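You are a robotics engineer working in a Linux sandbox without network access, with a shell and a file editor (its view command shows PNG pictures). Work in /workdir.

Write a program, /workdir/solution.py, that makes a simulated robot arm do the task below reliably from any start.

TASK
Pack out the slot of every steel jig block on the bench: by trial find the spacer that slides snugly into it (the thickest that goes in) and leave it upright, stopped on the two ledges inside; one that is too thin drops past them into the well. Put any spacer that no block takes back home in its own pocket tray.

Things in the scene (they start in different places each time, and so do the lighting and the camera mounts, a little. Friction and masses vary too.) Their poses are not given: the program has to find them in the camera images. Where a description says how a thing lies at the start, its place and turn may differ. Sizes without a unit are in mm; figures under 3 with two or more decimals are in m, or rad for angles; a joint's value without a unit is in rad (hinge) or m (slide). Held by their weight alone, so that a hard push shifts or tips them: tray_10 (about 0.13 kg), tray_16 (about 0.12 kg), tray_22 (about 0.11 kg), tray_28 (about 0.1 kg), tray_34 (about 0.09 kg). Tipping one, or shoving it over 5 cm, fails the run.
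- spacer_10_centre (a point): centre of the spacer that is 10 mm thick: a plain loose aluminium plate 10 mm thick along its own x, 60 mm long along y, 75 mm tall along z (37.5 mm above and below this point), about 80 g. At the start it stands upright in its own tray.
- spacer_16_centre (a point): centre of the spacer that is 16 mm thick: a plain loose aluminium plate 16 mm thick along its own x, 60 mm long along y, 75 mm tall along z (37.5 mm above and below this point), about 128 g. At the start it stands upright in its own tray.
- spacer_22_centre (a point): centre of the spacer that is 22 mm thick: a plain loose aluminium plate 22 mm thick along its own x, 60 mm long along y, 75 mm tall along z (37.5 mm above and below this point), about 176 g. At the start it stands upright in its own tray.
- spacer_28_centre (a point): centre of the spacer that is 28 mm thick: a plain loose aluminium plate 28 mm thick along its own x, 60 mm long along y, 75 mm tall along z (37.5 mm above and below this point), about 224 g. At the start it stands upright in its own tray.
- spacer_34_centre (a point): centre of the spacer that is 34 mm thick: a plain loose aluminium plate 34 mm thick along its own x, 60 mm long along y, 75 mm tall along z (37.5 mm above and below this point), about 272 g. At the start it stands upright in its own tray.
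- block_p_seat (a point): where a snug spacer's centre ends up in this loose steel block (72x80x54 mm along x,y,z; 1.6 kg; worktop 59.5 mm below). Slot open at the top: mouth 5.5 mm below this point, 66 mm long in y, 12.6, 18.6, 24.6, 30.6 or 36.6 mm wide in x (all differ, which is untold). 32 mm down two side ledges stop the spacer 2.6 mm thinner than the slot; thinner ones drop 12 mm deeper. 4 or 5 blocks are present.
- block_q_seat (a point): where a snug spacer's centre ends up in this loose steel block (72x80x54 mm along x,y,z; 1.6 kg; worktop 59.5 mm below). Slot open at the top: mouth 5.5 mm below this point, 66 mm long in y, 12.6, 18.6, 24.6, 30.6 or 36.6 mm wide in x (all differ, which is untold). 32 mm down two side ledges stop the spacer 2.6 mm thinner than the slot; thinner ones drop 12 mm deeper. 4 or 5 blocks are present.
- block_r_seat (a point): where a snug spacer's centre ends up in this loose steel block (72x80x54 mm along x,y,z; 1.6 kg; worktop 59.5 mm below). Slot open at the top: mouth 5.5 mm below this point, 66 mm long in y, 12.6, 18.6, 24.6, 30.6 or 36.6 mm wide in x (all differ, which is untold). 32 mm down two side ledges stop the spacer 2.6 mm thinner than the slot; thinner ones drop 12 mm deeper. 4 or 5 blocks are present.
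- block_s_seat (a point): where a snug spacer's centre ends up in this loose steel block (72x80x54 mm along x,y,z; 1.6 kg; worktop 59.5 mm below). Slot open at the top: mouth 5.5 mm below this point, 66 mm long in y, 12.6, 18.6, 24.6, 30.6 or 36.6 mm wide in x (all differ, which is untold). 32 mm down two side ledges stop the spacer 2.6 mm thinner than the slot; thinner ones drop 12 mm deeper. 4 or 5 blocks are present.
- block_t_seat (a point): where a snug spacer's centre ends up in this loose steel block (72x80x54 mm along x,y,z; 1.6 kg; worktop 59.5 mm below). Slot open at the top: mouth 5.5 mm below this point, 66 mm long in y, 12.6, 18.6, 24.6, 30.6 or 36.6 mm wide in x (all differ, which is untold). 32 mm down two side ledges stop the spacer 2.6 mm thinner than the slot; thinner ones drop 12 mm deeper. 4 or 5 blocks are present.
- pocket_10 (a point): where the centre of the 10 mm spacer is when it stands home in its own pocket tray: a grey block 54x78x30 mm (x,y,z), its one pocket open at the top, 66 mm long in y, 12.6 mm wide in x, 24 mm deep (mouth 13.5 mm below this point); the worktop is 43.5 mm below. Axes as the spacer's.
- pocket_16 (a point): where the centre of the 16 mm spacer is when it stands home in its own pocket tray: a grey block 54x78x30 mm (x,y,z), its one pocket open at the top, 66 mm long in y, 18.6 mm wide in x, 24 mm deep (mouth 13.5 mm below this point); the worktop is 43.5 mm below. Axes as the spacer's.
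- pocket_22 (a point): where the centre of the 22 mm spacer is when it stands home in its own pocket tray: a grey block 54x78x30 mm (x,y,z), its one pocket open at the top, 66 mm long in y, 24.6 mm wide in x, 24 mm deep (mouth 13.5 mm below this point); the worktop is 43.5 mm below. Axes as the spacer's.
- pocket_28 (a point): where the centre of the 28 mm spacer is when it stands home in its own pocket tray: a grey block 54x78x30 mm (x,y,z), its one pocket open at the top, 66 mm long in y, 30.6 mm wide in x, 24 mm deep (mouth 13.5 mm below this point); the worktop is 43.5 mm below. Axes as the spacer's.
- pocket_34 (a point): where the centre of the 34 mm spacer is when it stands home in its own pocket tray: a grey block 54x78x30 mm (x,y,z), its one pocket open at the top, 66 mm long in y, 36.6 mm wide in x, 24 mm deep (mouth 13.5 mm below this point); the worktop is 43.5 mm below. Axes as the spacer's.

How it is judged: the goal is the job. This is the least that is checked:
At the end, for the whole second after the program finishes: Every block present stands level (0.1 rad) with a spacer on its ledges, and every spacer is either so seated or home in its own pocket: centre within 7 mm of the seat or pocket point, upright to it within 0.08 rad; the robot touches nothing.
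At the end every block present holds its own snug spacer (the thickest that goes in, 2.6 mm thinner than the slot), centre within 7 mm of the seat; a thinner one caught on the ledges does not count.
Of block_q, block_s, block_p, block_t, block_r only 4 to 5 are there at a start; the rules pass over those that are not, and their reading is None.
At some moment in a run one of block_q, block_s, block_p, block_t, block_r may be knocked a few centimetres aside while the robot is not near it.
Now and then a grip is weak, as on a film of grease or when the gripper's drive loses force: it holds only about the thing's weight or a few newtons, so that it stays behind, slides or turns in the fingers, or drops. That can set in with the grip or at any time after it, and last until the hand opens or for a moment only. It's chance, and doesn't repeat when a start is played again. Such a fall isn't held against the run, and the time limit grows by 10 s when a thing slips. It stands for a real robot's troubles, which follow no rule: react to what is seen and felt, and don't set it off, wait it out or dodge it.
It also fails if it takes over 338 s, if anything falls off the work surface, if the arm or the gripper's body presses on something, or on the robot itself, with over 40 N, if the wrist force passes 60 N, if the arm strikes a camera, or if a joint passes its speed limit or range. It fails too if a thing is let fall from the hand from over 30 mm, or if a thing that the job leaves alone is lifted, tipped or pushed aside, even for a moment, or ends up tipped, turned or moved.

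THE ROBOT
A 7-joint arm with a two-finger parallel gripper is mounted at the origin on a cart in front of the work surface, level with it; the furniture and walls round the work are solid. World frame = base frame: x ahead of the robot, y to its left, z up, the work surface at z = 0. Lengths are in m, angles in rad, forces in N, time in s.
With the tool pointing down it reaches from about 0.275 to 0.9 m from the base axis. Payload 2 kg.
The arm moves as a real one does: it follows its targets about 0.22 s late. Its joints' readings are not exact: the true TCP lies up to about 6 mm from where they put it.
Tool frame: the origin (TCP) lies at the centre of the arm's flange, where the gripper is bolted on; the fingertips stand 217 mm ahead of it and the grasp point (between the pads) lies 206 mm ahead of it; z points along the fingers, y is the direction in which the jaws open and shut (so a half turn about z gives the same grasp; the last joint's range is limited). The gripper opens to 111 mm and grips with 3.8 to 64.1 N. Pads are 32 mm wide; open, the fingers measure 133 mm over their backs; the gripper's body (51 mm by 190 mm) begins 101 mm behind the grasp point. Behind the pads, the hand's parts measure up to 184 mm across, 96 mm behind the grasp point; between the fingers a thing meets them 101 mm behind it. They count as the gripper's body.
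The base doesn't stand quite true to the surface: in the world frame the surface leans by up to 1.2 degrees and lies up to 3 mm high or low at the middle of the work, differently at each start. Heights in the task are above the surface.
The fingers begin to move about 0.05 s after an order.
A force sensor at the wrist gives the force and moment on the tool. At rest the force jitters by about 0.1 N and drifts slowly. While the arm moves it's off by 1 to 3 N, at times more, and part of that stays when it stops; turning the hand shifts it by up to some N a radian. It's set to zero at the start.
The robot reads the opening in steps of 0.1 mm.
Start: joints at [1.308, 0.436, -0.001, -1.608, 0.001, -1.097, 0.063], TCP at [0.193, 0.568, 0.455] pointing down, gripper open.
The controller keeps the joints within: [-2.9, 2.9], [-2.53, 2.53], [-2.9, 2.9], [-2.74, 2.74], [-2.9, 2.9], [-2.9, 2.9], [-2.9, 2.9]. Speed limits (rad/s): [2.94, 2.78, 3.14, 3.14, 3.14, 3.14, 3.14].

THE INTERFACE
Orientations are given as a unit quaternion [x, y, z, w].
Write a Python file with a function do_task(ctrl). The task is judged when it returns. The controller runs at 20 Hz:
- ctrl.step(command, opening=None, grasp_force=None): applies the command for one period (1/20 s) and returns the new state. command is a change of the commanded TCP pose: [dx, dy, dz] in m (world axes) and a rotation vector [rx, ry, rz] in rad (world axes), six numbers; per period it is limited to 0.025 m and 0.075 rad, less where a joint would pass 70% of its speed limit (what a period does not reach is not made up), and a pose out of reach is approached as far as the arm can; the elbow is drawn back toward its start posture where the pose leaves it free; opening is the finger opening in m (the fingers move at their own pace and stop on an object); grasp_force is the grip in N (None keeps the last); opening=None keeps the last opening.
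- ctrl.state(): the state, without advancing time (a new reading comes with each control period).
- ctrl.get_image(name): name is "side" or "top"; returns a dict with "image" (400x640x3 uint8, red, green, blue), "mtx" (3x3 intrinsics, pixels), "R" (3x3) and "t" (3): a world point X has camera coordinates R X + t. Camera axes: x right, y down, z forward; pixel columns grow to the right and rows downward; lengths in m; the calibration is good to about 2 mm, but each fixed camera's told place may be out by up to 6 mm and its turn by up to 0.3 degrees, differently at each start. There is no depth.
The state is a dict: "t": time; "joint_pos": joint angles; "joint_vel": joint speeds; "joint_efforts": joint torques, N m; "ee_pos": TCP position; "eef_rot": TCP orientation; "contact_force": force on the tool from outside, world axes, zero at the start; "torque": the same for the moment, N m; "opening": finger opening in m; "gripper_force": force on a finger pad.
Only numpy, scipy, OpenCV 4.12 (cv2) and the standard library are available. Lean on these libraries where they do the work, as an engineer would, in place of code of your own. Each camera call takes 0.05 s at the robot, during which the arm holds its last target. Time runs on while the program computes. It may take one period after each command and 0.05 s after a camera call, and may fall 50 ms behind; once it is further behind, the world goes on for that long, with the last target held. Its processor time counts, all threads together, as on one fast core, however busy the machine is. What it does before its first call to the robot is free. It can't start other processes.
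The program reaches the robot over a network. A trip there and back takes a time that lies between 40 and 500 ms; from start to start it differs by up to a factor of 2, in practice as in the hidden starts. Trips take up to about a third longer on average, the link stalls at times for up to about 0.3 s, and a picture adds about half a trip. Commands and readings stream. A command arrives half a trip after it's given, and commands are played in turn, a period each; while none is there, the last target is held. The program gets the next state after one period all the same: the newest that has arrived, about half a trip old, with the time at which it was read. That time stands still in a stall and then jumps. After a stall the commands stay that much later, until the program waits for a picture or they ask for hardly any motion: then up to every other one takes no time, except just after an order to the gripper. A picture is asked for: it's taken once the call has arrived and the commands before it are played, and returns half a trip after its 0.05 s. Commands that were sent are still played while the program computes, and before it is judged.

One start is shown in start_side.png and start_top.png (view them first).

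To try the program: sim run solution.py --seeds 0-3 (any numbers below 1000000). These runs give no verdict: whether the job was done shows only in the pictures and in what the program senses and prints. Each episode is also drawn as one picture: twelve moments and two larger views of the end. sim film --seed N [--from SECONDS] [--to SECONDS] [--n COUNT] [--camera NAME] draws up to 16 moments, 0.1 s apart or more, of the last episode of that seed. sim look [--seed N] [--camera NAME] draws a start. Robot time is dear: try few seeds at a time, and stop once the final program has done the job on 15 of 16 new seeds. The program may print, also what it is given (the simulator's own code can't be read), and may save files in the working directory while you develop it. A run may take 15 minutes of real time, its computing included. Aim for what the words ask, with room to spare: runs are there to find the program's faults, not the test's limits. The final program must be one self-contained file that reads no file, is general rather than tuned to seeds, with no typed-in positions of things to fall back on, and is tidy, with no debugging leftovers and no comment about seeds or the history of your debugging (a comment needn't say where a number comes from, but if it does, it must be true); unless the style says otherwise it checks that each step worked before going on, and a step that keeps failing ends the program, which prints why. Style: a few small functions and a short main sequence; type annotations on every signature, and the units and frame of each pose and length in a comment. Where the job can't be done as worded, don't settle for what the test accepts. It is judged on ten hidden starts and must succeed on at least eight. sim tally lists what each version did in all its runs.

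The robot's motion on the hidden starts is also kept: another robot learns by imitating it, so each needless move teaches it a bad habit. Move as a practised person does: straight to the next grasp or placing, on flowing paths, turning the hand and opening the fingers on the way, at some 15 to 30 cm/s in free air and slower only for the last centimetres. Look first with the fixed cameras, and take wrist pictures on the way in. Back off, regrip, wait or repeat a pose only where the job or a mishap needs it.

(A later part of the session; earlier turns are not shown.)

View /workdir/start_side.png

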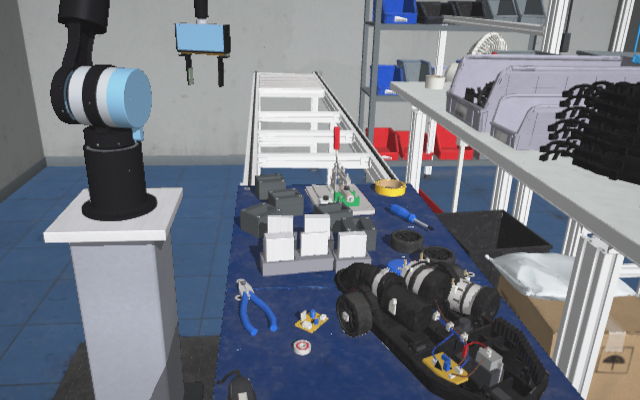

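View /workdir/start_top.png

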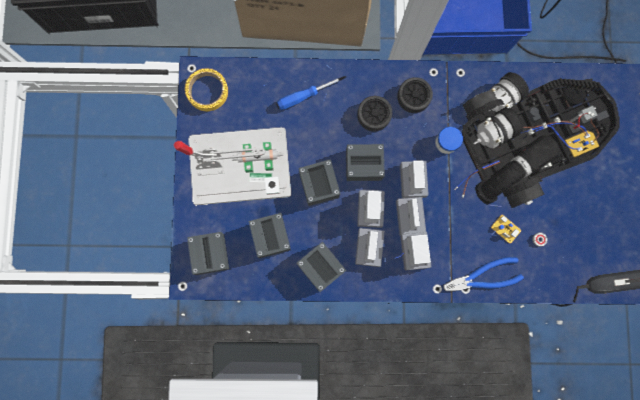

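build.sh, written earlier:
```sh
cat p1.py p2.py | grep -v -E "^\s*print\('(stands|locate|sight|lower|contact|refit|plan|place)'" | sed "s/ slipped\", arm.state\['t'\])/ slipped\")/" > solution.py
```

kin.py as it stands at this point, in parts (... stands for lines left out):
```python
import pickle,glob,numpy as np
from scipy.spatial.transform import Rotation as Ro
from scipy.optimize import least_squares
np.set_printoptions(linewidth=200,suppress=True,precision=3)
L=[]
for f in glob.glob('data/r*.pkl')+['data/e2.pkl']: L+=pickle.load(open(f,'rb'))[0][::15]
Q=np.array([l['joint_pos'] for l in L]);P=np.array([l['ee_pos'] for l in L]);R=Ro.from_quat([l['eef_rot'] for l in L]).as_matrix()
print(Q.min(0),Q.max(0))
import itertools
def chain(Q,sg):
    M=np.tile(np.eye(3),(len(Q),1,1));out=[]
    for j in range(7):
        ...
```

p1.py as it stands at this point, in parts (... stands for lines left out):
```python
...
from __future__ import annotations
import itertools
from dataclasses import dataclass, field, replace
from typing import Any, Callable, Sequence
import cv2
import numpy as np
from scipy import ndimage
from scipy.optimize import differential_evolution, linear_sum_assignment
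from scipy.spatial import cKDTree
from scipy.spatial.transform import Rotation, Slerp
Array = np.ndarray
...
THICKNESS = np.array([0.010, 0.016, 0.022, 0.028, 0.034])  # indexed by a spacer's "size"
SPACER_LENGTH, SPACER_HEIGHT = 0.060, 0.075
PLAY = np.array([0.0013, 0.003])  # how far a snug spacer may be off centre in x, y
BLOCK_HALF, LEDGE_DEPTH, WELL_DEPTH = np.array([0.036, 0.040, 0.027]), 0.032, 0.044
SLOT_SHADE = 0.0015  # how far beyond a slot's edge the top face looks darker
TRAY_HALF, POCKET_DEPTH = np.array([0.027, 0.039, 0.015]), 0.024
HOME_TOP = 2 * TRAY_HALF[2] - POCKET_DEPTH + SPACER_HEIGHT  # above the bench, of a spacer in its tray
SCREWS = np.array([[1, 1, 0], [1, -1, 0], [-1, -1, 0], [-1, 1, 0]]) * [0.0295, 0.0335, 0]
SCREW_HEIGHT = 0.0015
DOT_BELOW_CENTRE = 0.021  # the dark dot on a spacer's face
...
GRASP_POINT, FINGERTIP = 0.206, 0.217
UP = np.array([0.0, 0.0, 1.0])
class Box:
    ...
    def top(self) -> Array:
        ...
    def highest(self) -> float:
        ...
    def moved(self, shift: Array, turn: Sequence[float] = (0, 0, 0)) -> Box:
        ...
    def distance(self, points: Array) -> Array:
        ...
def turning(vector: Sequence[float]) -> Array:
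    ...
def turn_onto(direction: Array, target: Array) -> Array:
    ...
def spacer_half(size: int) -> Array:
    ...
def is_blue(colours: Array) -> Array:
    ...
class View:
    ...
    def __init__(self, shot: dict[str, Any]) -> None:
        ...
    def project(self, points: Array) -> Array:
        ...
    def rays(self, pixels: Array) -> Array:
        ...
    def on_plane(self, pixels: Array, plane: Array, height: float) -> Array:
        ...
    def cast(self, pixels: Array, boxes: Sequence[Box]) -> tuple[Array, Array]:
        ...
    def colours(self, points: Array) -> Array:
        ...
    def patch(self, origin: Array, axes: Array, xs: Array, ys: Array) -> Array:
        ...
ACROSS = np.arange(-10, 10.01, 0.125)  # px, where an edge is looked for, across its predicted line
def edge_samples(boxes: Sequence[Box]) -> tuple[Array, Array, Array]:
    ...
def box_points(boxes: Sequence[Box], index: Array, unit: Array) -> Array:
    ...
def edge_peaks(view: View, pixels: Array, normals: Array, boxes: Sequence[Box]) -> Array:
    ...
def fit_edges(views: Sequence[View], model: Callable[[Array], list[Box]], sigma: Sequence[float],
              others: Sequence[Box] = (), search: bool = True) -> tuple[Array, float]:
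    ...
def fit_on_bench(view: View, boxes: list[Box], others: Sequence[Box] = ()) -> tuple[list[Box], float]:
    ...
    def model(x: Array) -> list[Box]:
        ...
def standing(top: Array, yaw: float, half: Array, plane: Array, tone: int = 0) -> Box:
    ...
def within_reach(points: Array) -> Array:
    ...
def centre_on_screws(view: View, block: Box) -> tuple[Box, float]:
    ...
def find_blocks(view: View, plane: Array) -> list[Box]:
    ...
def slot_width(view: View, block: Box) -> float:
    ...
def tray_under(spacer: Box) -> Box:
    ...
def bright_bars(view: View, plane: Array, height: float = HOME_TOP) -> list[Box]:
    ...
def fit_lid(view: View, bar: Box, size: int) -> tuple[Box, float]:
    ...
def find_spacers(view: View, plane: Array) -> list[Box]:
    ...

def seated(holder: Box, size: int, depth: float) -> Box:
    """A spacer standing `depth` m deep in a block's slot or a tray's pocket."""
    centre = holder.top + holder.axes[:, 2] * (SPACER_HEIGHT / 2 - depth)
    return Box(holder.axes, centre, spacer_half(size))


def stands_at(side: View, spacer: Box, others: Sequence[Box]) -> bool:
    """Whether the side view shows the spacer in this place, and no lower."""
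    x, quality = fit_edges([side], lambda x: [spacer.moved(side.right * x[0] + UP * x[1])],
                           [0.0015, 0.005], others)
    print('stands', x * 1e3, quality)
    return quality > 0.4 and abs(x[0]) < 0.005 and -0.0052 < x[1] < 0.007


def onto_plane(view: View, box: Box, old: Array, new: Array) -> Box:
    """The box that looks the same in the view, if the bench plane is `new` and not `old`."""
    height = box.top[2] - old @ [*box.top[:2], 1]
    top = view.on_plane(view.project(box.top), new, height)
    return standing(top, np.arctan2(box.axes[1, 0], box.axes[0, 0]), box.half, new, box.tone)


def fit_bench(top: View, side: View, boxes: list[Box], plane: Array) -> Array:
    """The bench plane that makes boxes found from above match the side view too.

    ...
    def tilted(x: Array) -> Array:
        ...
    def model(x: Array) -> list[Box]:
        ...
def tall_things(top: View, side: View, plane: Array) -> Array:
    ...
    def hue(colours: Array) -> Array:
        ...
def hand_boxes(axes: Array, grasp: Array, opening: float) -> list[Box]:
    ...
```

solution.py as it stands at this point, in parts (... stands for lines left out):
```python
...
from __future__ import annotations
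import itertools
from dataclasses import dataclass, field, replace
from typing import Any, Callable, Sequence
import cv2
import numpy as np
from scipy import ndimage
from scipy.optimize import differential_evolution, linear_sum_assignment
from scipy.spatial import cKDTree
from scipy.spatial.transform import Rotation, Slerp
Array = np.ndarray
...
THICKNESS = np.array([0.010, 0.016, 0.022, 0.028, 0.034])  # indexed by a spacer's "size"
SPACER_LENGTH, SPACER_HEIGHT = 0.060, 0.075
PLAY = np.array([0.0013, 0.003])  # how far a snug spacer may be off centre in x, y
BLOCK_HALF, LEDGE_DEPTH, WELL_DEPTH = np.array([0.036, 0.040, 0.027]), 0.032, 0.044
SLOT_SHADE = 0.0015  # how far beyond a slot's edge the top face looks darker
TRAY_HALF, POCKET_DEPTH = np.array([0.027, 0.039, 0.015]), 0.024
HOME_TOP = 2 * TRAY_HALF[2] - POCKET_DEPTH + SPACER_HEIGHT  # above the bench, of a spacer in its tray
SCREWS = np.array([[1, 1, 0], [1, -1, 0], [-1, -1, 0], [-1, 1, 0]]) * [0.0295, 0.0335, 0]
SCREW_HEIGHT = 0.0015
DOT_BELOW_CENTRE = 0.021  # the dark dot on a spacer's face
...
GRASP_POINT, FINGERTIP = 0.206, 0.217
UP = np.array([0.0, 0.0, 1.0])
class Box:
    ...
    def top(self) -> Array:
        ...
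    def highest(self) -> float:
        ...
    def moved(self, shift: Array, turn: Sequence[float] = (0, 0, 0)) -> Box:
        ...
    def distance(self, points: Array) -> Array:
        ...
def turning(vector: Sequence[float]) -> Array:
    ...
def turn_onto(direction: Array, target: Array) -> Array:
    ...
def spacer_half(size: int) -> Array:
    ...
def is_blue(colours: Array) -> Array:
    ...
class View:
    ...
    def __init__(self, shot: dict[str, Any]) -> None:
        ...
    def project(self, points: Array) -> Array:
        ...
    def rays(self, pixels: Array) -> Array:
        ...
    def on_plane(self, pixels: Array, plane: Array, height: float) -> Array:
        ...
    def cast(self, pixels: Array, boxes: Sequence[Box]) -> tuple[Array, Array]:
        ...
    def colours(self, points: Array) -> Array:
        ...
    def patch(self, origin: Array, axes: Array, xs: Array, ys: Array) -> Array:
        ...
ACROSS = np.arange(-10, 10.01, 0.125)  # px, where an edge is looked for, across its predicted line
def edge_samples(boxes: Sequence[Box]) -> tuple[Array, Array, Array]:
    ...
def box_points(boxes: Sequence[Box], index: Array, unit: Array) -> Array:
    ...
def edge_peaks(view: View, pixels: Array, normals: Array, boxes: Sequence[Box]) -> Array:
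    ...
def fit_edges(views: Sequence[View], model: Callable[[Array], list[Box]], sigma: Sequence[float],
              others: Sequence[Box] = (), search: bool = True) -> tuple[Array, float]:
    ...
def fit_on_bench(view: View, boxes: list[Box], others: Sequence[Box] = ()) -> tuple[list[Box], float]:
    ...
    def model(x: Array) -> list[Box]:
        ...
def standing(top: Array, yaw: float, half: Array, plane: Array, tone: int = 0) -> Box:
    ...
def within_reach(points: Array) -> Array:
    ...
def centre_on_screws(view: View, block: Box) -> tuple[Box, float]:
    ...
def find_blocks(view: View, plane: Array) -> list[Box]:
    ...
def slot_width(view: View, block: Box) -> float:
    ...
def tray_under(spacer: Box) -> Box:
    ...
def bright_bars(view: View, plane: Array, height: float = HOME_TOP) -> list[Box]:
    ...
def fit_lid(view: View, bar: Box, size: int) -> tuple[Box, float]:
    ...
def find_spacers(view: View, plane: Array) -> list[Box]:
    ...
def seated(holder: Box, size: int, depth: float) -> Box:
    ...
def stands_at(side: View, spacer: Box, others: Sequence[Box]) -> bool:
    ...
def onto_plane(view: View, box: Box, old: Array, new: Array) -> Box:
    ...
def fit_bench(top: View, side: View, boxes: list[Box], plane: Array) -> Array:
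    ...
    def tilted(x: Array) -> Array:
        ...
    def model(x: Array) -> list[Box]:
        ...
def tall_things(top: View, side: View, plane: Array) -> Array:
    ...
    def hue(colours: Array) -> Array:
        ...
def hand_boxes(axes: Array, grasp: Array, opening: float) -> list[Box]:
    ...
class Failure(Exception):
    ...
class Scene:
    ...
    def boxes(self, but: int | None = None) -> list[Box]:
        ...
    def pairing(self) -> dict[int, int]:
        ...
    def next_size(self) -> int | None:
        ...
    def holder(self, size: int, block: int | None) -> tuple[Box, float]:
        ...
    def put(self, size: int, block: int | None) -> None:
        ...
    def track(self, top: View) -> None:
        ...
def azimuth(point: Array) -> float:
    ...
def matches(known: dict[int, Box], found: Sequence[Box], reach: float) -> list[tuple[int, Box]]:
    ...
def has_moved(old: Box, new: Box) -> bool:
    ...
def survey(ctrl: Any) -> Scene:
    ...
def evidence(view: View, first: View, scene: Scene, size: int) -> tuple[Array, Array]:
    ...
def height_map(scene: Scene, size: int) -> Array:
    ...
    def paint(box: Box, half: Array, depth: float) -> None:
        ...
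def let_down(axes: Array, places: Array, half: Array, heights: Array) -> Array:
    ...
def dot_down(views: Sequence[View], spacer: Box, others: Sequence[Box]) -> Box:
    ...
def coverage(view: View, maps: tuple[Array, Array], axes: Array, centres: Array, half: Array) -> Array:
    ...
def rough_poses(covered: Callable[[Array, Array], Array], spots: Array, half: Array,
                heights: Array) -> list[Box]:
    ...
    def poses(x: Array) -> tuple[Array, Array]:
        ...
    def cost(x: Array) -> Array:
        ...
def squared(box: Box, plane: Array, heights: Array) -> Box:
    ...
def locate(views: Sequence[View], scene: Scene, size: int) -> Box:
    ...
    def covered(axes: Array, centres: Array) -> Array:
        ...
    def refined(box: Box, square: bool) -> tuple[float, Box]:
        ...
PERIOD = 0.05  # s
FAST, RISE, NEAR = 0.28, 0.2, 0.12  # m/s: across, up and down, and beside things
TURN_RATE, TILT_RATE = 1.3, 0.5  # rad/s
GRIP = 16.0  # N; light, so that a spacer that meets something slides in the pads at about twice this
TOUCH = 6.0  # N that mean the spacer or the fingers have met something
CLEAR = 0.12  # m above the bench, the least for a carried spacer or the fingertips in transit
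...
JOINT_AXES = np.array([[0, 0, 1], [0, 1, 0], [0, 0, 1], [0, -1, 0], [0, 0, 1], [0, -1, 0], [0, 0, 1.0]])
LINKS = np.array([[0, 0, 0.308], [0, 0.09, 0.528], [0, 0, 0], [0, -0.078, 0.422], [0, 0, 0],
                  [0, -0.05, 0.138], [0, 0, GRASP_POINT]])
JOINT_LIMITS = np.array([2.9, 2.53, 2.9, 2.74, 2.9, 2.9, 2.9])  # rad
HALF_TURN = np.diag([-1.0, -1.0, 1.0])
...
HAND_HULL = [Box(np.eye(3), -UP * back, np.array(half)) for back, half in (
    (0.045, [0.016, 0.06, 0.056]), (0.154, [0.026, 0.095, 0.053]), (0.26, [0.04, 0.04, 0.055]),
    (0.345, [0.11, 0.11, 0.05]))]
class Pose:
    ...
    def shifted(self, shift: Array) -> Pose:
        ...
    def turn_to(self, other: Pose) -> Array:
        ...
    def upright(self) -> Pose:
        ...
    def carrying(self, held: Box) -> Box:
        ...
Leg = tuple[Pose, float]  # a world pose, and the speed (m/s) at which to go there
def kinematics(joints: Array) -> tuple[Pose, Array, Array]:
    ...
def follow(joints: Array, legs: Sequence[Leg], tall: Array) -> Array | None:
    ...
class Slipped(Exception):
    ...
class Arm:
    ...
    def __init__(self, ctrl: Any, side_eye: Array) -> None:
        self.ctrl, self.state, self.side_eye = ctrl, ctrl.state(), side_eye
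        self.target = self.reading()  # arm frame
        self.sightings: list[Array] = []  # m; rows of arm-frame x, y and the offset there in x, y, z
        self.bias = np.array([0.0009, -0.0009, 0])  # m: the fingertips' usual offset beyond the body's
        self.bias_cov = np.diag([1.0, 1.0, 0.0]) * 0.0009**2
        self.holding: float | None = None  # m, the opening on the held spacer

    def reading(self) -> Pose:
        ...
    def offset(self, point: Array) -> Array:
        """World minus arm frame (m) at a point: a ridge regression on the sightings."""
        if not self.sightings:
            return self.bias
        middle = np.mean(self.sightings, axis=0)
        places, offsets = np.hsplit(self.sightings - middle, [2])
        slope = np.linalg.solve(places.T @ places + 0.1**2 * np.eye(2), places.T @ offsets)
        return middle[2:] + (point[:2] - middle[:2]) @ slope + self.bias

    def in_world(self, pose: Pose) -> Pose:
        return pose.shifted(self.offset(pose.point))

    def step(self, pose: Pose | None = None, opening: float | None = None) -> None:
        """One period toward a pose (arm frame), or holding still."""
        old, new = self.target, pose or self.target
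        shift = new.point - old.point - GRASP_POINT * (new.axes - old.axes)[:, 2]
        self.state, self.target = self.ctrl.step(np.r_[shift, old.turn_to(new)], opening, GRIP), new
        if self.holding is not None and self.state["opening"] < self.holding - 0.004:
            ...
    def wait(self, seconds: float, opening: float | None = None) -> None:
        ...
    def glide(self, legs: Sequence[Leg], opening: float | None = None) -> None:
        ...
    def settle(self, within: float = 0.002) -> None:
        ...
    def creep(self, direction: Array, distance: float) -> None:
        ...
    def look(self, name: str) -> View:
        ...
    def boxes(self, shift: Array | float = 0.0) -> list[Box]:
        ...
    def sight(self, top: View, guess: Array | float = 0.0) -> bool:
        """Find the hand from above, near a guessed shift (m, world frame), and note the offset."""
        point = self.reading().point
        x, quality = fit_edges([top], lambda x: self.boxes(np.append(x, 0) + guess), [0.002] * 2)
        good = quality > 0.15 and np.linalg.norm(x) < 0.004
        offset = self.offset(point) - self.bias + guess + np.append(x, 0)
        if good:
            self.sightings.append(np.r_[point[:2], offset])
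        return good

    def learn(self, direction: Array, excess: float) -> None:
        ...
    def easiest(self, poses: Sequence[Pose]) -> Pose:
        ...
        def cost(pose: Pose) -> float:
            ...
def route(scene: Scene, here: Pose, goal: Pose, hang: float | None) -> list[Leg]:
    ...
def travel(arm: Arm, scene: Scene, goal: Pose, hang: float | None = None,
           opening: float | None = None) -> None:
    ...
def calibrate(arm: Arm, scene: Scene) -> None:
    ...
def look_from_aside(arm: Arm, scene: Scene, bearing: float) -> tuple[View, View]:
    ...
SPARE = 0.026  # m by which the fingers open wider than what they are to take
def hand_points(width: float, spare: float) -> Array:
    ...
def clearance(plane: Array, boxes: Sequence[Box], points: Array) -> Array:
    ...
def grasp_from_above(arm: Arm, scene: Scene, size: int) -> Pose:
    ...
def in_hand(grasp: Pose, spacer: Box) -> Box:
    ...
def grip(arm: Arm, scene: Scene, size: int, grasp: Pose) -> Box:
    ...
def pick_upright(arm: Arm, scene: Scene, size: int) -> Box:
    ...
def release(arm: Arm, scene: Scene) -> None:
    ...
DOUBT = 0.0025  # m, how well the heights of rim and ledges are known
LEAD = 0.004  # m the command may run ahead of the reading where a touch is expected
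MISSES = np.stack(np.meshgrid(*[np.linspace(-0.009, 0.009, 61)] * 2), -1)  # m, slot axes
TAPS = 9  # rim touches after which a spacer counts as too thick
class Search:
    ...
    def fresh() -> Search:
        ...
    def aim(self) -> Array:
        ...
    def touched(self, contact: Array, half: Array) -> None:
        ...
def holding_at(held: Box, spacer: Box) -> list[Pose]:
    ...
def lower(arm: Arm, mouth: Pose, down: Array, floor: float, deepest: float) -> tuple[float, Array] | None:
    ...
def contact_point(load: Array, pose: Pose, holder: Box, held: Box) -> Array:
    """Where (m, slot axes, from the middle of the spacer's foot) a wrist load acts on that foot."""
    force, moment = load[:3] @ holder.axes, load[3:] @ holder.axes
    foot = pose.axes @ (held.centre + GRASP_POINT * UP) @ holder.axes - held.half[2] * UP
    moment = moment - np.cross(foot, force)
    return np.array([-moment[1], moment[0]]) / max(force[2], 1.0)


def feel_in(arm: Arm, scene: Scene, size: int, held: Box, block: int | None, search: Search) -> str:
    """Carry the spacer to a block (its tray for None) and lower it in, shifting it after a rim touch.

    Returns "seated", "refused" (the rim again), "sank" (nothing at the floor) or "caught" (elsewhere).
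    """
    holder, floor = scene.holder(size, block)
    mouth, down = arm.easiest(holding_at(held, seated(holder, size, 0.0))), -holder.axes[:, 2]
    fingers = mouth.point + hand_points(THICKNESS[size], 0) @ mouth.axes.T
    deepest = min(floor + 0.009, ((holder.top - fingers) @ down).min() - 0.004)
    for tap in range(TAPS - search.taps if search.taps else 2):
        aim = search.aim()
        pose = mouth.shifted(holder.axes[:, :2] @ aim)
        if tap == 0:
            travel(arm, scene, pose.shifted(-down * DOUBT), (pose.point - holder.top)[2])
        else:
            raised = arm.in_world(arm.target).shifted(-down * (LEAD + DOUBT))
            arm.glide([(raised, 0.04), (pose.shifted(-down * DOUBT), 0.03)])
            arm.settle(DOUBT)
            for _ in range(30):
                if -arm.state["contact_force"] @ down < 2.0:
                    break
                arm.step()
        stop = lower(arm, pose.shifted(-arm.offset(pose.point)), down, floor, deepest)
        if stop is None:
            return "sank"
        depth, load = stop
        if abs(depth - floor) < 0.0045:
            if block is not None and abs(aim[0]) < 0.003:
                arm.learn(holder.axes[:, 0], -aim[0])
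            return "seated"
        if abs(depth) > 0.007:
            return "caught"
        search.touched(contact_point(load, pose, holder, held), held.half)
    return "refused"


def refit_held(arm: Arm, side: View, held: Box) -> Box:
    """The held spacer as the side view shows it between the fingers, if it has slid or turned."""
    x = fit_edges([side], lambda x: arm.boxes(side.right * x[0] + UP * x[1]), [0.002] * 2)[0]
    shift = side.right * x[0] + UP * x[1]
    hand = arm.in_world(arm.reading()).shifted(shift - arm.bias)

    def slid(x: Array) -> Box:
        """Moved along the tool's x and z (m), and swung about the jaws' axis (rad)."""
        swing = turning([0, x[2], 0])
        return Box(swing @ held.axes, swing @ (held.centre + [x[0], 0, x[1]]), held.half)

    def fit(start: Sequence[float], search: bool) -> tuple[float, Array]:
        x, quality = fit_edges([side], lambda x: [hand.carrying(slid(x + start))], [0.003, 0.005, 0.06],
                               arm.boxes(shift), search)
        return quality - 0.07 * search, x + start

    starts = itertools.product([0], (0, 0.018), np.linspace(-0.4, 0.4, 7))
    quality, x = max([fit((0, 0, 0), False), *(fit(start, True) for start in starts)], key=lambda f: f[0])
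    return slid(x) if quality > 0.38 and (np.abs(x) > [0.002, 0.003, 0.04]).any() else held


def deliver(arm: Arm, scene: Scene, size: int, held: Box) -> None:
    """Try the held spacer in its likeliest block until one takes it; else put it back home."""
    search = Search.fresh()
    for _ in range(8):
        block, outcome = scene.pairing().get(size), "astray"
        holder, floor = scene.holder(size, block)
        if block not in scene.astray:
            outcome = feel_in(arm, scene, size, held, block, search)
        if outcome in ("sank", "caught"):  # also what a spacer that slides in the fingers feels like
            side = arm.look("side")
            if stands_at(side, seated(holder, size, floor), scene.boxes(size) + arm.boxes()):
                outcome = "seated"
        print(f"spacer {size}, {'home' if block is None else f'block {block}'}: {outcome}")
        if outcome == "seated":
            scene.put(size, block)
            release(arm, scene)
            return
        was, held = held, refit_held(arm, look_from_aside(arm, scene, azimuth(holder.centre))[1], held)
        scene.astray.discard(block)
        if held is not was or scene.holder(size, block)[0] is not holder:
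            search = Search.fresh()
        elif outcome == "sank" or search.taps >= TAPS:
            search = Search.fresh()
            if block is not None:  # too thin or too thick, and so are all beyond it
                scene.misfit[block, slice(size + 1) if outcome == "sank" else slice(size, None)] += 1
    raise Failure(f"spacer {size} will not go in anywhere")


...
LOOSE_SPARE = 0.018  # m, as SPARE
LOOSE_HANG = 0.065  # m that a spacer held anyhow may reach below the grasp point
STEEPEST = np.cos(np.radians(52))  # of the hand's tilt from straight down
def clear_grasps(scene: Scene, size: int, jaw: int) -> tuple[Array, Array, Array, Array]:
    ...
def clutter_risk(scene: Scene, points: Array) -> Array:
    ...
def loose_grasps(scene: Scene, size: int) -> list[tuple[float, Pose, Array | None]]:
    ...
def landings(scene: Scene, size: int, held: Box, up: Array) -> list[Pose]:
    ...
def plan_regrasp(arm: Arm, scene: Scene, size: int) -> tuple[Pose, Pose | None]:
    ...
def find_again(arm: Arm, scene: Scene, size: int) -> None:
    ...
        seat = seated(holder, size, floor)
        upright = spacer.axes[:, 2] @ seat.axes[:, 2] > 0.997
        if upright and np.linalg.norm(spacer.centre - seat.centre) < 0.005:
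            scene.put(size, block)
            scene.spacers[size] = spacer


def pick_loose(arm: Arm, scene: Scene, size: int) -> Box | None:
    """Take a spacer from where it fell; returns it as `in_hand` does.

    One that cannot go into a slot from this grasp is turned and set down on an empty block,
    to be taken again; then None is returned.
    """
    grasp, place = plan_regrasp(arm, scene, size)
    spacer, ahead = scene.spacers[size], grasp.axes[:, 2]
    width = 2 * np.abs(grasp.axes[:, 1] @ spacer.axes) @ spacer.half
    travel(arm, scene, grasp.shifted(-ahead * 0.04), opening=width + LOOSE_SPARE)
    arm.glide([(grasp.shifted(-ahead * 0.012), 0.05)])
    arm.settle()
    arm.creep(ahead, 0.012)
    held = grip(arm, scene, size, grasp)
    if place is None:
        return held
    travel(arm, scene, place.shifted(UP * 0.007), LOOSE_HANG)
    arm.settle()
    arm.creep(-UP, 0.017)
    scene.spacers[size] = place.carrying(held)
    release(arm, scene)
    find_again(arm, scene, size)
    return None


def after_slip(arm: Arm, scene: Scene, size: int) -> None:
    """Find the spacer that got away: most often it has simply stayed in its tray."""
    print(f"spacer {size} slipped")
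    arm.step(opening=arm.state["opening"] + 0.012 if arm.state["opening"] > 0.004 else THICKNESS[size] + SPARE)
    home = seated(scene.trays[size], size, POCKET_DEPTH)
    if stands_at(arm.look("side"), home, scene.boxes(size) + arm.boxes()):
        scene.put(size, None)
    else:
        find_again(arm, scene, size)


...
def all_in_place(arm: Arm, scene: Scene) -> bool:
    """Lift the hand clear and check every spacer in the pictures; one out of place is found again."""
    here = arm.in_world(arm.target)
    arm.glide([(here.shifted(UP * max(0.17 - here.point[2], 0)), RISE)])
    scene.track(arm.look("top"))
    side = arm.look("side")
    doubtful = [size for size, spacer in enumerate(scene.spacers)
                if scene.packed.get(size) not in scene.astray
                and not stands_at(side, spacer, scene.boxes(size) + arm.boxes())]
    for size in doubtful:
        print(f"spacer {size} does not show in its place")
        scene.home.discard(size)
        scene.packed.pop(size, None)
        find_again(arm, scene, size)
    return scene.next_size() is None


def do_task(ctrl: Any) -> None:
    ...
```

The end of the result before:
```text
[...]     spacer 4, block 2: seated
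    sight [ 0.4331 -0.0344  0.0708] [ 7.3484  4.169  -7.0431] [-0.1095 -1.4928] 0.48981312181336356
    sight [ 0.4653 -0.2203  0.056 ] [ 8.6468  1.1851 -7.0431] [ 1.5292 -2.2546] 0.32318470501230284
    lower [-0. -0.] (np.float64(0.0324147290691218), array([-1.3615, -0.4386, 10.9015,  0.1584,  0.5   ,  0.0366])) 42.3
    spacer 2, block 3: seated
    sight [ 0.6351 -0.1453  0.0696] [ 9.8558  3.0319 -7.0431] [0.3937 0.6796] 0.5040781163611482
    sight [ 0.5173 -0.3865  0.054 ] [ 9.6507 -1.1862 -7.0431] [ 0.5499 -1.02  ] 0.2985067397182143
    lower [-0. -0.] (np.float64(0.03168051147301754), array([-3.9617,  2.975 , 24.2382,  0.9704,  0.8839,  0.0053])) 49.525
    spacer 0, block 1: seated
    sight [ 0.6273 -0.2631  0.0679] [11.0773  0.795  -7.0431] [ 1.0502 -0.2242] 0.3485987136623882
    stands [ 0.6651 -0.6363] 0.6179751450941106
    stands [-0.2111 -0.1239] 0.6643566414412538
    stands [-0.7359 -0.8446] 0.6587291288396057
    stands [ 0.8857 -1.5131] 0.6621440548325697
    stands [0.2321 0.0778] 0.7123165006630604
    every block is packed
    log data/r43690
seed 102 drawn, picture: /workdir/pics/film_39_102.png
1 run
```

```bash
cd /workdir && cat > t13.py <<'E'
import sys,pickle,glob,numpy as np,cv2,io,contextlib
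exec(open('p1.py').read()+open('p2.py').read())
np.set_printoptions(linewidth=200,suppress=True,precision=1)
for f in sorted(glob.glob('data/r*.pkl')):
    log,pics=pickle.load(open(f,'rb'))
    if len(pics)<12 or pics[2][0]!='side': continue
    class C:
        def __init__(s): s.i=0
        def get_image(s,n): s.i+=1; return pics[s.i-1][1]
        def state(s): return pics[2][2]
    with contextlib.redirect_stdout(io.StringIO()): sc=survey(C())
    arm=Arm(C(),sc.first_views[1].eye); side=View(pics[2][1]); side.eye=arm.side_eye; hand=arm.boxes(); top=View(pics[3][1]); arm.state=pics[3][2]
    shift=np.append(fit_edges([top],lambda x:arm.boxes([*x,0]),[.007]*2)[0],0)
    x,q=fit_edges([side],lambda x:[b.moved(shift+[x[0],0,x[1]]) for b in hand],[.003,.007])
    with contextlib.redirect_stdout(io.StringIO()): arm.sight(top,shift+x[1]*UP)
    out=[];Q=[]
    for n,r,st,k in pics[4:]:
        arm.state=st; p=arm.reading()
        if n!='top' or p.point[2]>.1 or p.axes[2,2]>-.99: continue
        x,q=fit_edges([View(r)],lambda x:arm.boxes(np.append(x,0)),[.003]*2)
        out.append(np.linalg.norm(x)*1e3); Q.append(q*10)
        if q>.15: arm.sightings.append(np.r_[p.point[:2],arm.offset(p.point)-arm.bias+np.append(x,0)])
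    S=np.array(arm.sightings); A=np.c_[S[:,:2],np.ones(len(S))]; c=np.linalg.lstsq(A,S[:,2:4],rcond=None)[0]
    print(f[5:11],'innov',np.array(out),'q',np.array(Q),'res',np.linalg.norm(A@c-S[:,2:4],axis=1).max().round(4),'slope',c[:2].ravel()*1e3)
E
OMP_NUM_THREADS=1 python3 t13.py
```

```text
r22592 innov [0.3 1.1 0.2 2.  0.2 0.7 0.4 0.6 0.5 1.1] q [3.  4.4 3.8 3.4 4.  4.3 3.8 6.1 3.2 6.5] res 0.0009 slope [4.5 2.9 3.4 2.1]
r33780 innov [1.8 0.7 0.8 1.  0.5 0.7 0.1 0.3 0.3 0.3 0.2] q [3.4 6.7 3.2 6.5 3.7 4.5 3.7 3.6 4.5 3.8 3.8] res 0.0007 slope [ 4.3 -3.1  5.4  2.6]
r33792 innov [3.3 1.1 0.9 0.4 0.4 0.5 0.4 0.6 0.5 0.5 0.4] q [3.1 5.9 3.7 6.  3.8 3.6 4.8 3.5 4.5 3.8 4. ] res 0.0005 slope [ 8.6  2.3 -3.1  8.5]
r39332 innov [3.3 1.3 0.4 0.5 0.3 0.2 0.1 0.1 0.1 0.2 0.  0.2 0.8 0.2 0.4 0.5 0.5 0.5 0.3 0.5] q [3.2 5.8 4.9 6.5 6.8 6.1 6.1 6.1 6.1 6.5 6.5 5.6 4.3 6.3 4.1 4.8 3.6 4.9 3.9 3.8] res 0.0005 slope [ 9.   1.7 -2.7  8. ]
r40972 innov [2.8 0.5 0.5 0.8 0.1 0.8 0.2 0.6] q [3.6 5.  3.4 6.3 4.  4.8 3.8 4.6] res 0.0007 slope [ 3.8 -0.4  0.2  4.9]
r41607 innov [1.4 0.7 1.3 0.3 0.4 0.1 0.2 0.5] q [3.7 3.3 3.3 5.1 3.5 4.2 3.4 3.6] res 0.0004 slope [6.4 1.4 1.  5.2]
r43690 innov [4.7 2.2 0.4 0.2 0.7 0.4 1.  0.6 0.9] q [3.6 4.1 3.  2.8 4.9 3.4 5.  3.  3.5] res 0.0006 slope [11.8  1.7 -1.6 14.7]
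```

```bash
cd /workdir && cat > t14.py <<'E'
import sys,pickle,glob,numpy as np,cv2,io,contextlib
exec(open('p1.py').read()+open('p2.py').read())
np.set_printoptions(linewidth=200,suppress=True,precision=2)
rows=[]
for f in sorted(glob.glob('data/r*.pkl')):
  try:
    log,pics=pickle.load(open(f,'rb'))
    if len(pics)<10: continue
    class C:
        def __init__(s): s.i=0
        def get_image(s,n): s.i+=1; return pics[s.i-1][1]
        def state(s): return pics[2][2]
    with contextlib.redirect_stdout(io.StringIO()): sc=survey(C())
    i,j=(2,3) if pics[2][0]=='side' else (3,2)
    arm=Arm(C(),sc.first_views[1].eye); side=View(pics[i][1]); side.eye=arm.side_eye; arm.state=pics[i][2]; hand=arm.boxes(); top=View(pics[j][1]); arm.state=pics[j][2]
    shift=np.append(fit_edges([top],lambda x:arm.boxes([*x,0]),[.007]*2)[0],0)
    x,q=fit_edges([side],lambda x:[b.moved(shift+[x[0],0,x[1]]) for b in hand],[.003,.007])
    with contextlib.redirect_stdout(io.StringIO()): arm.sight(top,shift+x[1]*UP)
    rel=[]
    for m,(n,r,st,k) in enumerate(pics):
        arm.state=st; p=arm.reading()
        if m<4 or n!='top' or p.point[2]>.1 or p.axes[2,2]>-.99: continue
        x,q=fit_edges([View(r)],lambda x:arm.boxes(np.append(x,0)),[.003]*2)
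        o=arm.offset(p.point)-arm.bias+np.append(x,0)
        if q>.15: arm.sightings.append(np.r_[p.point[:2],o])
        if log[k-1]['o'] and log[k-1]['o']>0: rel.append((m,p,o))
    for m,p,o in rel:
        e=[]
        for n,r,st,k in pics[m+1:m+4]:
            if n!='top': continue
            v=View(r)
            for b in bright_bars(v,sc.plane,.097):
                if np.linalg.norm((b.top-p.point-o)[:2])<.007:
                    s,q=fit_lid(v,b,np.abs(THICKNESS-2*b.half[0]).argmin())
                    if q>.6: e.append((s.top-p.point-o)@p.axes[:,1])
        if e:
            jaw=p.axes[:2,1]; d=(p.point-v.eye)[:2]
            rows.append([*jaw,jaw@d,np.median(e)*1e3]); print(f[5:11],p.point,jaw,d,np.array(e)*1e3, 'z',round(o[2]*1e3,1))
  except Failure as e: print(f,e)
R=np.array(rows); print(v.eye)
for cols in ([0,1],[0,1,2]):
    c=np.linalg.lstsq(R[:,cols],R[:,3],rcond=None)[0]; print(c,(R[:,3]-R[:,cols]@c).std(),R[:,3].std())
E
OMP_NUM_THREADS=1 python3 t14.py
```

```text
r22428 [ 0.65 -0.28  0.07] [-0.95 -0.31] [ 0.32 -0.13] [-0.12 -0.05 -0.07] z 3.7
r22428 [0.44 0.09 0.07] [-0.98 -0.18] [0.11 0.24] [-1.4  -1.41] z 3.7
r22592 [ 0.66 -0.28  0.06] [ 0.99 -0.12] [ 0.3  -0.14] [1.26] z 0.6
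r22592 [ 0.61 -0.17  0.06] [ 0.13 -0.99] [ 0.25 -0.03] [1.19 1.25 1.23] z 0.6
r22592 [ 0.44 -0.04  0.07] [ 0.94 -0.35] [0.09 0.1 ] [0.61] z 0.6
r24574 [ 0.6  -0.18  0.07] [-0.71 -0.7 ] [ 0.25 -0.05] [-0.18 -0.19] z 2.9
r24574 [ 0.45 -0.18  0.07] [ 0.57 -0.82] [ 0.1  -0.04] [1.35 1.44] z 2.9
r24574 [ 0.43 -0.02  0.08] [-0.04 -1.  ] [0.07 0.12] [-0.32] z 2.9
r24624 [ 0.53 -0.17  0.07] [-0.19 -0.98] [ 0.22 -0.  ] [1.39 1.34] z 6.9
r24624 [ 0.66 -0.21  0.07] [-0.88 -0.48] [ 0.35 -0.04] [-0.25 -0.24 -0.24] z 6.9
r24624 [ 0.42 -0.15  0.07] [ 0.99 -0.12] [0.11 0.02] [0.87 0.7 ] z 6.9
r24624 [ 0.45 -0.04  0.07] [ 0.98 -0.21] [0.14 0.13] [0.79] z 6.9
r24677 [ 0.65 -0.27  0.07] [1. 0.] [ 0.34 -0.11] [-1.08 -1.08] z 0.0
r24677 [ 0.41 -0.15  0.07] [ 0.93 -0.37] [0.11 0.  ] [1.56] z 0.0
r24677 [ 0.68 -0.15  0.07] [ 0.18 -0.98] [0.37 0.01] [1.13 1.14] z 0.0
r24695 [ 0.47 -0.16  0.07] [ 0.07 -1.  ] [0.16 0.01] [0.76] z 6.3
r24695 [ 0.63 -0.28  0.07] [-0.98 -0.21] [ 0.32 -0.11] [-1.26 -1.33] z 6.3
r24695 [ 0.45 -0.03  0.07] [-0.32 -0.95] [0.14 0.13] [-0.48] z 6.3
r28411 [ 0.6  -0.28  0.07] [ 0.99 -0.16] [ 0.3  -0.14] [-0.45 -0.47] z 9.3
r28411 [ 0.46 -0.01  0.07] [ 0.75 -0.66] [0.16 0.12] [0.52] z 9.3
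r28458 [ 0.61 -0.2   0.07] [ 0.19 -0.98] [ 0.3  -0.06] [1.   1.01 1.08] z 3.0
r28458 [ 0.46 -0.15  0.07] [ 1.   -0.03] [ 0.14 -0.02] [1.74] z 3.0
r28623 [ 0.65 -0.28  0.07] [-0.44 -0.9 ] [ 0.31 -0.13] [-0.76 -0.76] z 9.0
r28623 [ 0.51 -0.16  0.08] [ 0.78 -0.63] [ 0.16 -0.  ] [-0.11] z 9.0
r28623 [ 0.68 -0.16  0.07] [ 0.74 -0.67] [ 0.34 -0.  ] [0.94 0.89 0.94] z 9.0
r28623 [ 0.45 -0.04  0.08] [-0.99 -0.16] [0.11 0.11] [-0.45 -0.38] z 9.0
r28672 [ 0.64 -0.27  0.07] [-1.   -0.09] [ 0.32 -0.14] [-0.07 -0.09 -0.09] z 3.1
r28672 [ 0.54 -0.17  0.07] [ 0.12 -0.99] [ 0.21 -0.03] [0.64 0.69] z 3.1
r28672 [ 0.46 -0.04  0.07] [-0.98 -0.19] [0.13 0.1 ] [-0.12 -0.2 ] z 3.1
r33780 [0.44 0.08 0.09] [0.98 0.21] [0.14 0.22] [-0.12] z 1.4
r33780 [ 0.45 -0.04  0.07] [-0.86 -0.5 ] [0.15 0.09] [-0.28] z 1.4
r33780 [ 0.66 -0.15  0.08] [-0.15 -0.99] [ 0.37 -0.02] [0.45 0.45] z 1.4
r33780 [ 0.6  -0.27  0.08] [-1.    0.02] [ 0.3  -0.13] [-1.99 -1.98] z 1.4
r33792 [ 0.61 -0.15  0.07] [-0.38 -0.93] [ 0.32 -0.01] [0.02 0.02 0.01] z -2.5
r39332 [ 0.61 -0.15  0.07] [-0.38 -0.93] [ 0.32 -0.01] [-0.32 -0.37 -0.35] z -2.4
r40972 [ 0.5  -0.15  0.08] [ 0.89 -0.45] [ 0.19 -0.01] [1.07] z 1.8
r41607 [ 0.62 -0.26  0.06] [ 0.23 -0.97] [ 0.31 -0.09] [1.73 1.78 1.78] z 0.3
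r41607 [0.45 0.09 0.08] [-0.84 -0.54] [0.15 0.27] [-0.43 -0.41] z 0.3
r41607 [ 0.63 -0.14  0.07] [-0.99 -0.15] [0.32 0.04] [0.03] z 0.3
r43690 [0.48 0.12 0.07] [-0.01 -1.  ] [0.14 0.28] [-1.09] z -7.0
r43690 [ 0.43 -0.03  0.07] [-0.99 -0.1 ] [0.09 0.13] [-2.97] z -7.0
r43690 [ 0.64 -0.15  0.07] [ 1.   -0.06] [0.3  0.02] [1.27] z -7.0
[ 0.34 -0.16  1.4 ]
[ 0.8  -0.47] 0.7778584906919285 1.026501428284641
[ 0.68 -0.48  0.56] 0.7765473888645054 1.026501428284641
```

```bash
cd /workdir && python3 - <<'E'
def sub(f,pairs):
    s=open(f).read()
    for a,b in pairs:
        assert s.count(a)==1,a
        s=s.replace(a,b)
    open(f,'w').write(s)
s=open('p2.py').read()
old=s[s.index('        """World minus arm frame (m) at a point'):s.index("    def in_world")]
sub('p2.py',[(old,'''        """World minus arm frame (m) at a point: a ridge regression on the sightings.

        The offset is taken to vary over the bench mostly as a change of scale and a turn.
        """
        if not self.sightings:
            return self.bias
        middle = np.mean(self.sightings, axis=0)

        def terms(place: Array) -> Array:
            x, y = place[:2] - middle[:2]
            return np.array([[x, -y / 2, x / 4, y / 4], [y, x / 2, -y / 4, x / 4], [0, 0, 0, 0]])

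        rows, offsets = np.vstack([terms(s) for s in self.sightings]), (self.sightings - middle)[:, 2:].ravel()
        weights = np.linalg.solve(rows.T @ rows + 0.06**2 * np.eye(4), rows.T @ offsets)
        return middle[2:] + terms(point) @ weights + self.bias

'''.replace('''        rows, offsets = np.vstack([terms(s) for s in self.sightings]), (self.sightings - middle)[:, 2:].ravel()
''','''        rows = np.vstack([terms(sighting) for sighting in self.sightings])
        offsets = (self.sightings - middle)[:, 2:].ravel()
''')),
('[0.0009, -0.0009, 0]','[0.0008, -0.0006, 0]'),
('+ guess), [0.002] * 2)','+ guess), [0.003] * 2)'),
('good = quality > 0.15 and np.linalg.norm(x) < 0.004','good = quality > 0.2 and np.linalg.norm(x) < (0.008 if len(self.sightings) < 3 else 0.004)'),
('''def feel_in(arm: Arm, scene: Scene, size: int, held: Box, block: int | None, search: Search) -> str:
    """Carry the spacer to a block (its tray for None) and lower it in, shifting it after a rim touch.
''','''def feel_in(arm: Arm, scene: Scene, size: int, held: Box, block: int | None, search: Search,
            taps: int) -> str:
    """Carry the spacer to a block (its tray for None) and lower it in, shifting it after a rim touch.
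'''),
('Returns "seated", "refused" (the rim again), "sank" (nothing at the floor) or "caught" (elsewhere).','''Returns "seated", "refused" (the rim, `taps` times), "sank" (nothing at the floor) or "caught"
    (stopped elsewhere).'''),
('range(TAPS - search.taps if search.taps else 2)','range(taps)'),
('''    for _ in range(8):
        block, outcome''','''    for attempt in range(8):
        block, outcome'''),
('''        if block not in scene.astray:
            outcome = feel_in(arm, scene, size, held, block, search)''','''        if block not in scene.astray:  # at first few touches: the block may have been knocked unseen
            outcome = feel_in(arm, scene, size, held, block, search, TAPS - search.taps if attempt else 2)'''),
('''    arm.step(opening=arm.state["opening"] + 0.012 if arm.state["opening"] > 0.004 else THICKNESS[size] + SPARE)
''','''    opening = arm.state["opening"]
    arm.step(opening=opening + 0.012 if opening > 0.004 else THICKNESS[size] + SPARE)
'''),
])
E
OMP_NUM_THREADS=1 python3 t13.py | cut -c1-90
```

```text
r22592 innov [0.3 1.1 0.4 2.1 0.2 0.8 0.3 0.5 0.4 0.9] q [3.  4.5 3.9 3.4 4.  4.3 3.9 6.1 
r33780 innov [1.8 0.6 0.5 0.9 0.4 0.4 0.1 0.3 0.3 0.2 0.3] q [3.4 6.7 3.2 6.5 3.6 4.6 3.7 
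r33792 innov [3.3 0.2 0.3 0.3 0.5 0.5 0.6 0.6 0.4 0.3 0.3] q [3.1 6.  3.8 6.1 3.9 3.6 4.8 
r39332 innov [3.3 0.2 0.3 0.5 0.2 0.3 0.1 0.2 0.1 0.2 0.  0.2 0.4 0.2 0.5 0.5 0.5 0.5 0.3 
r40972 innov [2.8 0.5 0.2 0.6 0.1 0.9 0.1 0.5] q [3.5 5.  3.4 6.3 4.  4.8 3.8 4.6] res 0.0
r41607 innov [1.4 0.3 0.8 0.3 0.4 0.1 0.2 0.4] q [3.7 3.2 3.4 5.  3.5 4.2 3.4 3.6] res 0.0
r43690 innov [4.7 0.1 0.4 0.1 0.8 0.2 0.8 0.4 0.5] q [3.6 4.1 2.9 2.9 4.9 3.5 5.  3.  3.5]
```

```bash
cd /workdir && python3 - <<'E'
def sub(f,pairs):
    s=open(f).read()
    for a,b in pairs:
        assert s.count(a)==1,a
        s=s.replace(a,b)
    open(f,'w').write(s)
sub('p2.py',[
('(0, 0.018), np.linspace(-0.4, 0.4, 7))','(-0.036, -0.018, 0, 0.018), np.linspace(-0.4, 0.4, 7))'),
('''        scene.astray.discard(block)
        if held is not was''','''        scene.astray.discard(block)
        if sticking_out(held) < LEDGE_DEPTH + 0.007:
            print(f"spacer {size} has slid too far into the fingers")
            set_down(arm, scene, size, held, landings(scene, size, held, UP))
            return
        if held is not was'''),
('''def deliver(''','''def sticking_out(held: Box) -> float:
    """How far (m) the held spacer's foot reaches beyond the fingers."""
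    return ((hand_points(0, 0) - held.centre) @ held.axes[:, 2]).min() + held.half[2]


def deliver('''),
('''    travel(arm, scene, place.shifted(UP * 0.007), LOOSE_HANG)
    arm.settle()
    arm.creep(-UP, 0.017)
    scene.spacers[size] = place.carrying(held)
    release(arm, scene)
    find_again(arm, scene, size)
    return None
''','''    set_down(arm, scene, size, held, [place])
    return None
'''),
('''def pick_loose(''','''def set_down(arm: Arm, scene: Scene, size: int, held: Box, places: Sequence[Pose]) -> None:
    """Set the held spacer down with the hand at the handiest of some world poses; see how it stands."""
    if not places:
        raise Failure(f"there is no room to set spacer {size} down")
    place = arm.easiest(places)
    travel(arm, scene, place.shifted(UP * 0.007), LOOSE_HANG)
    arm.settle()
    arm.creep(-UP, 0.017)
    scene.spacers[size] = place.carrying(held)
    release(arm, scene)
    find_again(arm, scene, size)


def pick_loose('''),
('landings(scene, size, held, UP))','landings(scene, size, held, UP)[:4])'),
])
E
cat > slide.py <<'E'

_step=Arm.step; _lower=lower; _D={'left':1}
def lower(arm,mouth,down,floor,deepest):
    global GRIP
    if _D['left']:
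        _D['left']=0; g=GRIP; GRIP=3.8; print('light grip on the rim')
        mouth=mouth.shifted(mouth.axes[:,1]*.006); arm.glide([(arm.in_world(arm.target).shifted(mouth.axes[:,1]*.006),.03)]); arm.wait(.3)
        arm.glide([(arm.in_world(mouth).shifted(down*(deepest-.004)),.03)]); GRIP=g; arm.wait(.3)
        return None
    return _lower(arm,mouth,down,floor,deepest)
E
cat p1.py p2.py slide.py wrap.py > dev.py && sim run dev.py --seeds 17 | grep -v sight | cut -c1-170
```

```text
seed 17: ran (84.95 s, 3.78 s of it while the program computed)
  peaks (forces smoothed over 0.04 s; joint_speed as a share of its limit): {'wrist_N': 34.38, 'joint_speed': 0.58}
  printed:
    slot widths as seen, mm: [25.2 11.8 31.4 37.4 17.4]
    light grip on the rim
    lower [-0. -0.] None 12.425
    stands [-0.2798 -3.48  ] 0.39454978860034295
    spacer 0, block 1: sank
    refit [ 0.0007 -0.0349 -0.0008] 0.682008209868304
    spacer 0 has slid too far into the fingers
    locate [0.33 0.37 0.62 0.79 0.79 0.9  1.03 1.04 1.03 0.46 0.25 1.13 0.83 0.92 1.12 1.11 1.1  1.12 1.11 0.26 0.34 0.17 0.17 0.24 0.14]
    plan [ 0.5025 -0.1695  0.118 ] [-0.1309  0.1025 -0.9861] None
    lower [-0. -0.] (np.float64(0.03137335126464256), array([-2.9082, -0.3954, 32.3995,  1.1186,  0.8772,  0.1205])) 40.2417
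    spacer 0, block 1: seated
    lower [-0. -0.] (np.float64(-0.0008703111291483539), array([-0.8328,  0.4908, 13.7749,  0.2743,  0.4086, -0.0075])) 46.725
    contact [16.1878  4.6222]
    lower [-2.1 -0. ] None 51.0833
    stands [ 1.951  -8.2235] 0.6290519719120415
    spacer 3, block 2: sank
    block 2 has moved
    refit [ 0.0007 -0.0002  0.0319] 0.6030484925371984
    lower [-0. -0.] (np.float64(0.031066512669773647), array([-4.4167,  0.8909, 33.9588,  0.4151,  1.0758,  0.0303])) 57.7417
    spacer 3, block 2: seated
    spacer 4 slipped 61.4667
    stands [-0.1861  0.6233] 0.7668337458601178
    lower [-0. -0.] (np.float64(0.0331822816544384), array([-1.3613,  1.3849, 12.0616,  0.284 ,  0.5054, -0.0385])) 67.3667
    spacer 4, block 3: seated
    lower [-0. -0.] (np.float64(0.031570721783764674), array([-2.3365,  0.3365, 23.8202,  0.3339,  0.7077,  0.0077])) 74.7583
    spacer 2, block 0: seated
    lower [-0. -0.] (np.float64(0.03208063791585419), array([-1.4611,  1.8066, 15.1498,  0.4777,  0.5226, -0.0018])) 81.8417
    spacer 1, block 4: seated
    stands [-0.1022 -1.8593] 0.7323611960934807
    stands [ 0.6071 -0.5919] 0.6934233295981279
    stands [-0.511   0.2804] 0.7122816101482123
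    stands [-0.202 -0.579] 0.661986665709193
    stands [-0.1173 -1.0274] 0.6294884716303353
    every block is packed
    log data/r45423
seed 17 drawn, picture: /workdir/pics/film_40_17.png
1 run
```

```bash
cd /workdir && python3 - <<'E'
s=open('p1.py').read()
old=s[s.index("def stands_at"):s.index("def onto_plane")]
new='''def stands_at(side: View, spacer: Box, others: Sequence[Box]) -> bool:
    """Whether the side view shows the spacer in this place, neither sunk below it nor up on the rim."""
    def fit(lift: float) -> tuple[float, float, float]:
        x, quality = fit_edges([side], lambda x: [spacer.moved(side.right * x[0] + UP * (lift + x[1]))],
                               [0.0015, 0.005], others)
        return quality, x[0], lift + x[1]

    quality, across, rise = max(fit(0.0), fit(0.028))
    print('stands', fit(0.0), fit(0.028))
    return quality > 0.4 and abs(across) < 0.005 and -0.0052 < rise < 0.007


'''
open('p1.py','w').write(s.replace(old,new))
E
cat p1.py p2.py wrap.py > dev.py && sim run dev.py --seeds 100 | grep -v sight | sed 's/np.float64//g' | sed -E 's/([0-9]\.[0-9]{4})[0-9]+/\1/g' | cut -c1-170
```

```text
seed 100: ran (48.58 s, 2.83 s of it while the program computed)
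  peaks (forces smoothed over 0.04 s; joint_speed as a share of its limit): {'wrist_N': 35.31, 'joint_speed': 0.41}
  printed:
    slot widths as seen, mm: [18.  24.6 12.4 36.8]
    lower [-0. -0.] ((-0.0017), array([-3.5755,  1.9325, 27.4503,  0.2829,  1.0229, -0.0272])) 10.3833
    contact [1.0275 7.8367]
    lower [-1.8 -0.9] ((-0.0013), array([-3.5106,  1.4064, 24.1661,  0.2201,  1.1005, -0.005 ])) 11.3333
    contact [5.0808 5.3167]
    spacer 4, block 3: refused
    block 3 has moved
    refit [ 0.0023 -0.0004 -0.0215] 0.5548
    lower [-0. -0.] ((0.0309), array([-3.5953, -1.8264, 29.813 , -0.5182,  1.1724,  0.0087])) 17.6833
    spacer 4, block 3: seated
    lower [-0. -0.] ((0.0300), array([-2.7051,  1.8548, 32.7996,  0.3407,  1.0143, -0.0166])) 26.375
    spacer 1, block 0: seated
    lower [-0. -0.] ((0.0292), array([-4.2046,  2.3007, 31.9063,  0.6351,  1.0134, -0.0243])) 33.0083
    spacer 0, block 2: seated
    lower [-0. -0.] ((0.0313), array([-2.2697,  4.6042, 32.0306,  1.3227,  0.6561, -0.0333])) 40.1083
    spacer 2, block 1: seated
    stands ((0.4918), (-0.0007), (-0.0015)) ((0.2788), (-0.0005), (0.0262))
    stands ((0.3390), (-0.0004), (5.1932e-05)) ((0.2014), (-7.3707e-05), (0.0280))
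    stands ((0.6443), (0.0010), (-0.0006)) ((0.2951), (0.0010), (0.0313))
    stands ((0.6376), (-0.0003), (-0.0007)) ((0.2894), (5.0106e-05), (0.0175))
    stands ((0.6606), (-0.0010), (-0.0016)) ((0.3940), (-0.0009), (0.0229))
    spacer 1 does not show in its place
    locate [ 0.15  0.11  0.45  0.84  0.85  0.66  0.92  0.95  0.96  0.48  0.47  0.71  0.71  0.74  0.71  1.05  1.06  0.75  1.05 -0.12  1.06  0.13  0.09  0.27]
    every block is packed
    log data/r46174
seed 100 drawn, picture: /workdir/pics/film_41_100.png
1 run
```

```bash
cd /workdir && python3 - <<'E'
def sub(f,pairs):
    s=open(f).read()
    for a,b in pairs:
        assert s.count(a)==1,a
        s=s.replace(a,b)
    open(f,'w').write(s)
sub('p1.py',[('spacer: Box, others: Sequence[Box]) -> bool:\n    """Whether the side view shows the spacer in this place, neither sunk below it nor up on the rim."""',
'spacer: Box, others: Sequence[Box], least: float = 0.4) -> bool:\n    """Whether the side view shows the spacer in this place, neither sunk below it nor up on the rim.\n\n    At `least` this share of its edges must be found.\n    """'),
('quality > 0.4 and abs(across)','quality > least and abs(across)')])
sub('p2.py',[('stands_at(side, spacer, scene.boxes(size) + arm.boxes())]','stands_at(side, spacer, scene.boxes(size) + arm.boxes(), least=0.28)]')])
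E
sh build.sh; awk 'length>110' solution.py; sim run solution.py --seeds 200-203
```

```text
seed 200: ran (40.49 s, 1.83 s of it while the program computed)
  peaks (forces smoothed over 0.04 s; joint_speed as a share of its limit): {'wrist_N': 33.44, 'joint_speed': 0.49}
  printed:
    slot widths as seen, mm: [30.8 13.6 36.8 19. ]
    spacer 3, block 0: seated
    spacer 4, block 2: seated
    spacer 1, block 3: seated
    spacer 0, block 1: seated
    spacer 3 does not show in its place
    every block is packed
seed 201: ran (46.63 s, 0.42 s of it while the program computed)
  peaks (forces smoothed over 0.04 s; joint_speed as a share of its limit): {'wrist_N': 31.47, 'joint_speed': 0.41}
  printed:
    slot widths as seen, mm: [13.6 31.4 19.4 37.6]
    spacer 3 slipped
    spacer 3, block 1: refused
    block 1 has moved
    spacer 3, block 1: seated
    spacer 0, block 0: seated
    spacer 1, block 2: seated
    block 3 has moved
    block 3 has moved
    spacer 4, block 3: seated
    every block is packed
seed 202: ran (38.28 s, 0.36 s of it while the program computed)
  peaks (forces smoothed over 0.04 s; joint_speed as a share of its limit): {'wrist_N': 33.35, 'joint_speed': 0.47}
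  printed:
    slot widths as seen, mm: [36.6 19.  24.6 31.2]
    spacer 4, block 0: seated
    spacer 3, block 3: seated
    spacer 2, block 2: seated
    spacer 1, block 1: seated
    tray 0 has moved
    every block is packed
seed 203: ran (53.93 s, 2.35 s of it while the program computed)
  peaks (forces smoothed over 0.04 s; joint_speed as a share of its limit): {'wrist_N': 33.18, 'joint_speed': 0.49}
  printed:
    slot widths as seen, mm: [11.6 24.2 36.2 17.8 30.2]
    spacer 2, block 1: seated
    spacer 3, block 4: seated
    block 2 has moved
    spacer 0 slipped
    spacer 0, block 0: seated
    spacer 4, block 2: seated
    spacer 1, block 3: seated
    spacer 0 does not show in its place
    every block is packed
seed 200 drawn, picture: /workdir/pics/film_45_200.png
seed 201 drawn, picture: /workdir/pics/film_45_201.png
seed 202 drawn, picture: /workdir/pics/film_45_202.png
seed 203 drawn, picture: /workdir/pics/film_45_203.png
4 run
```

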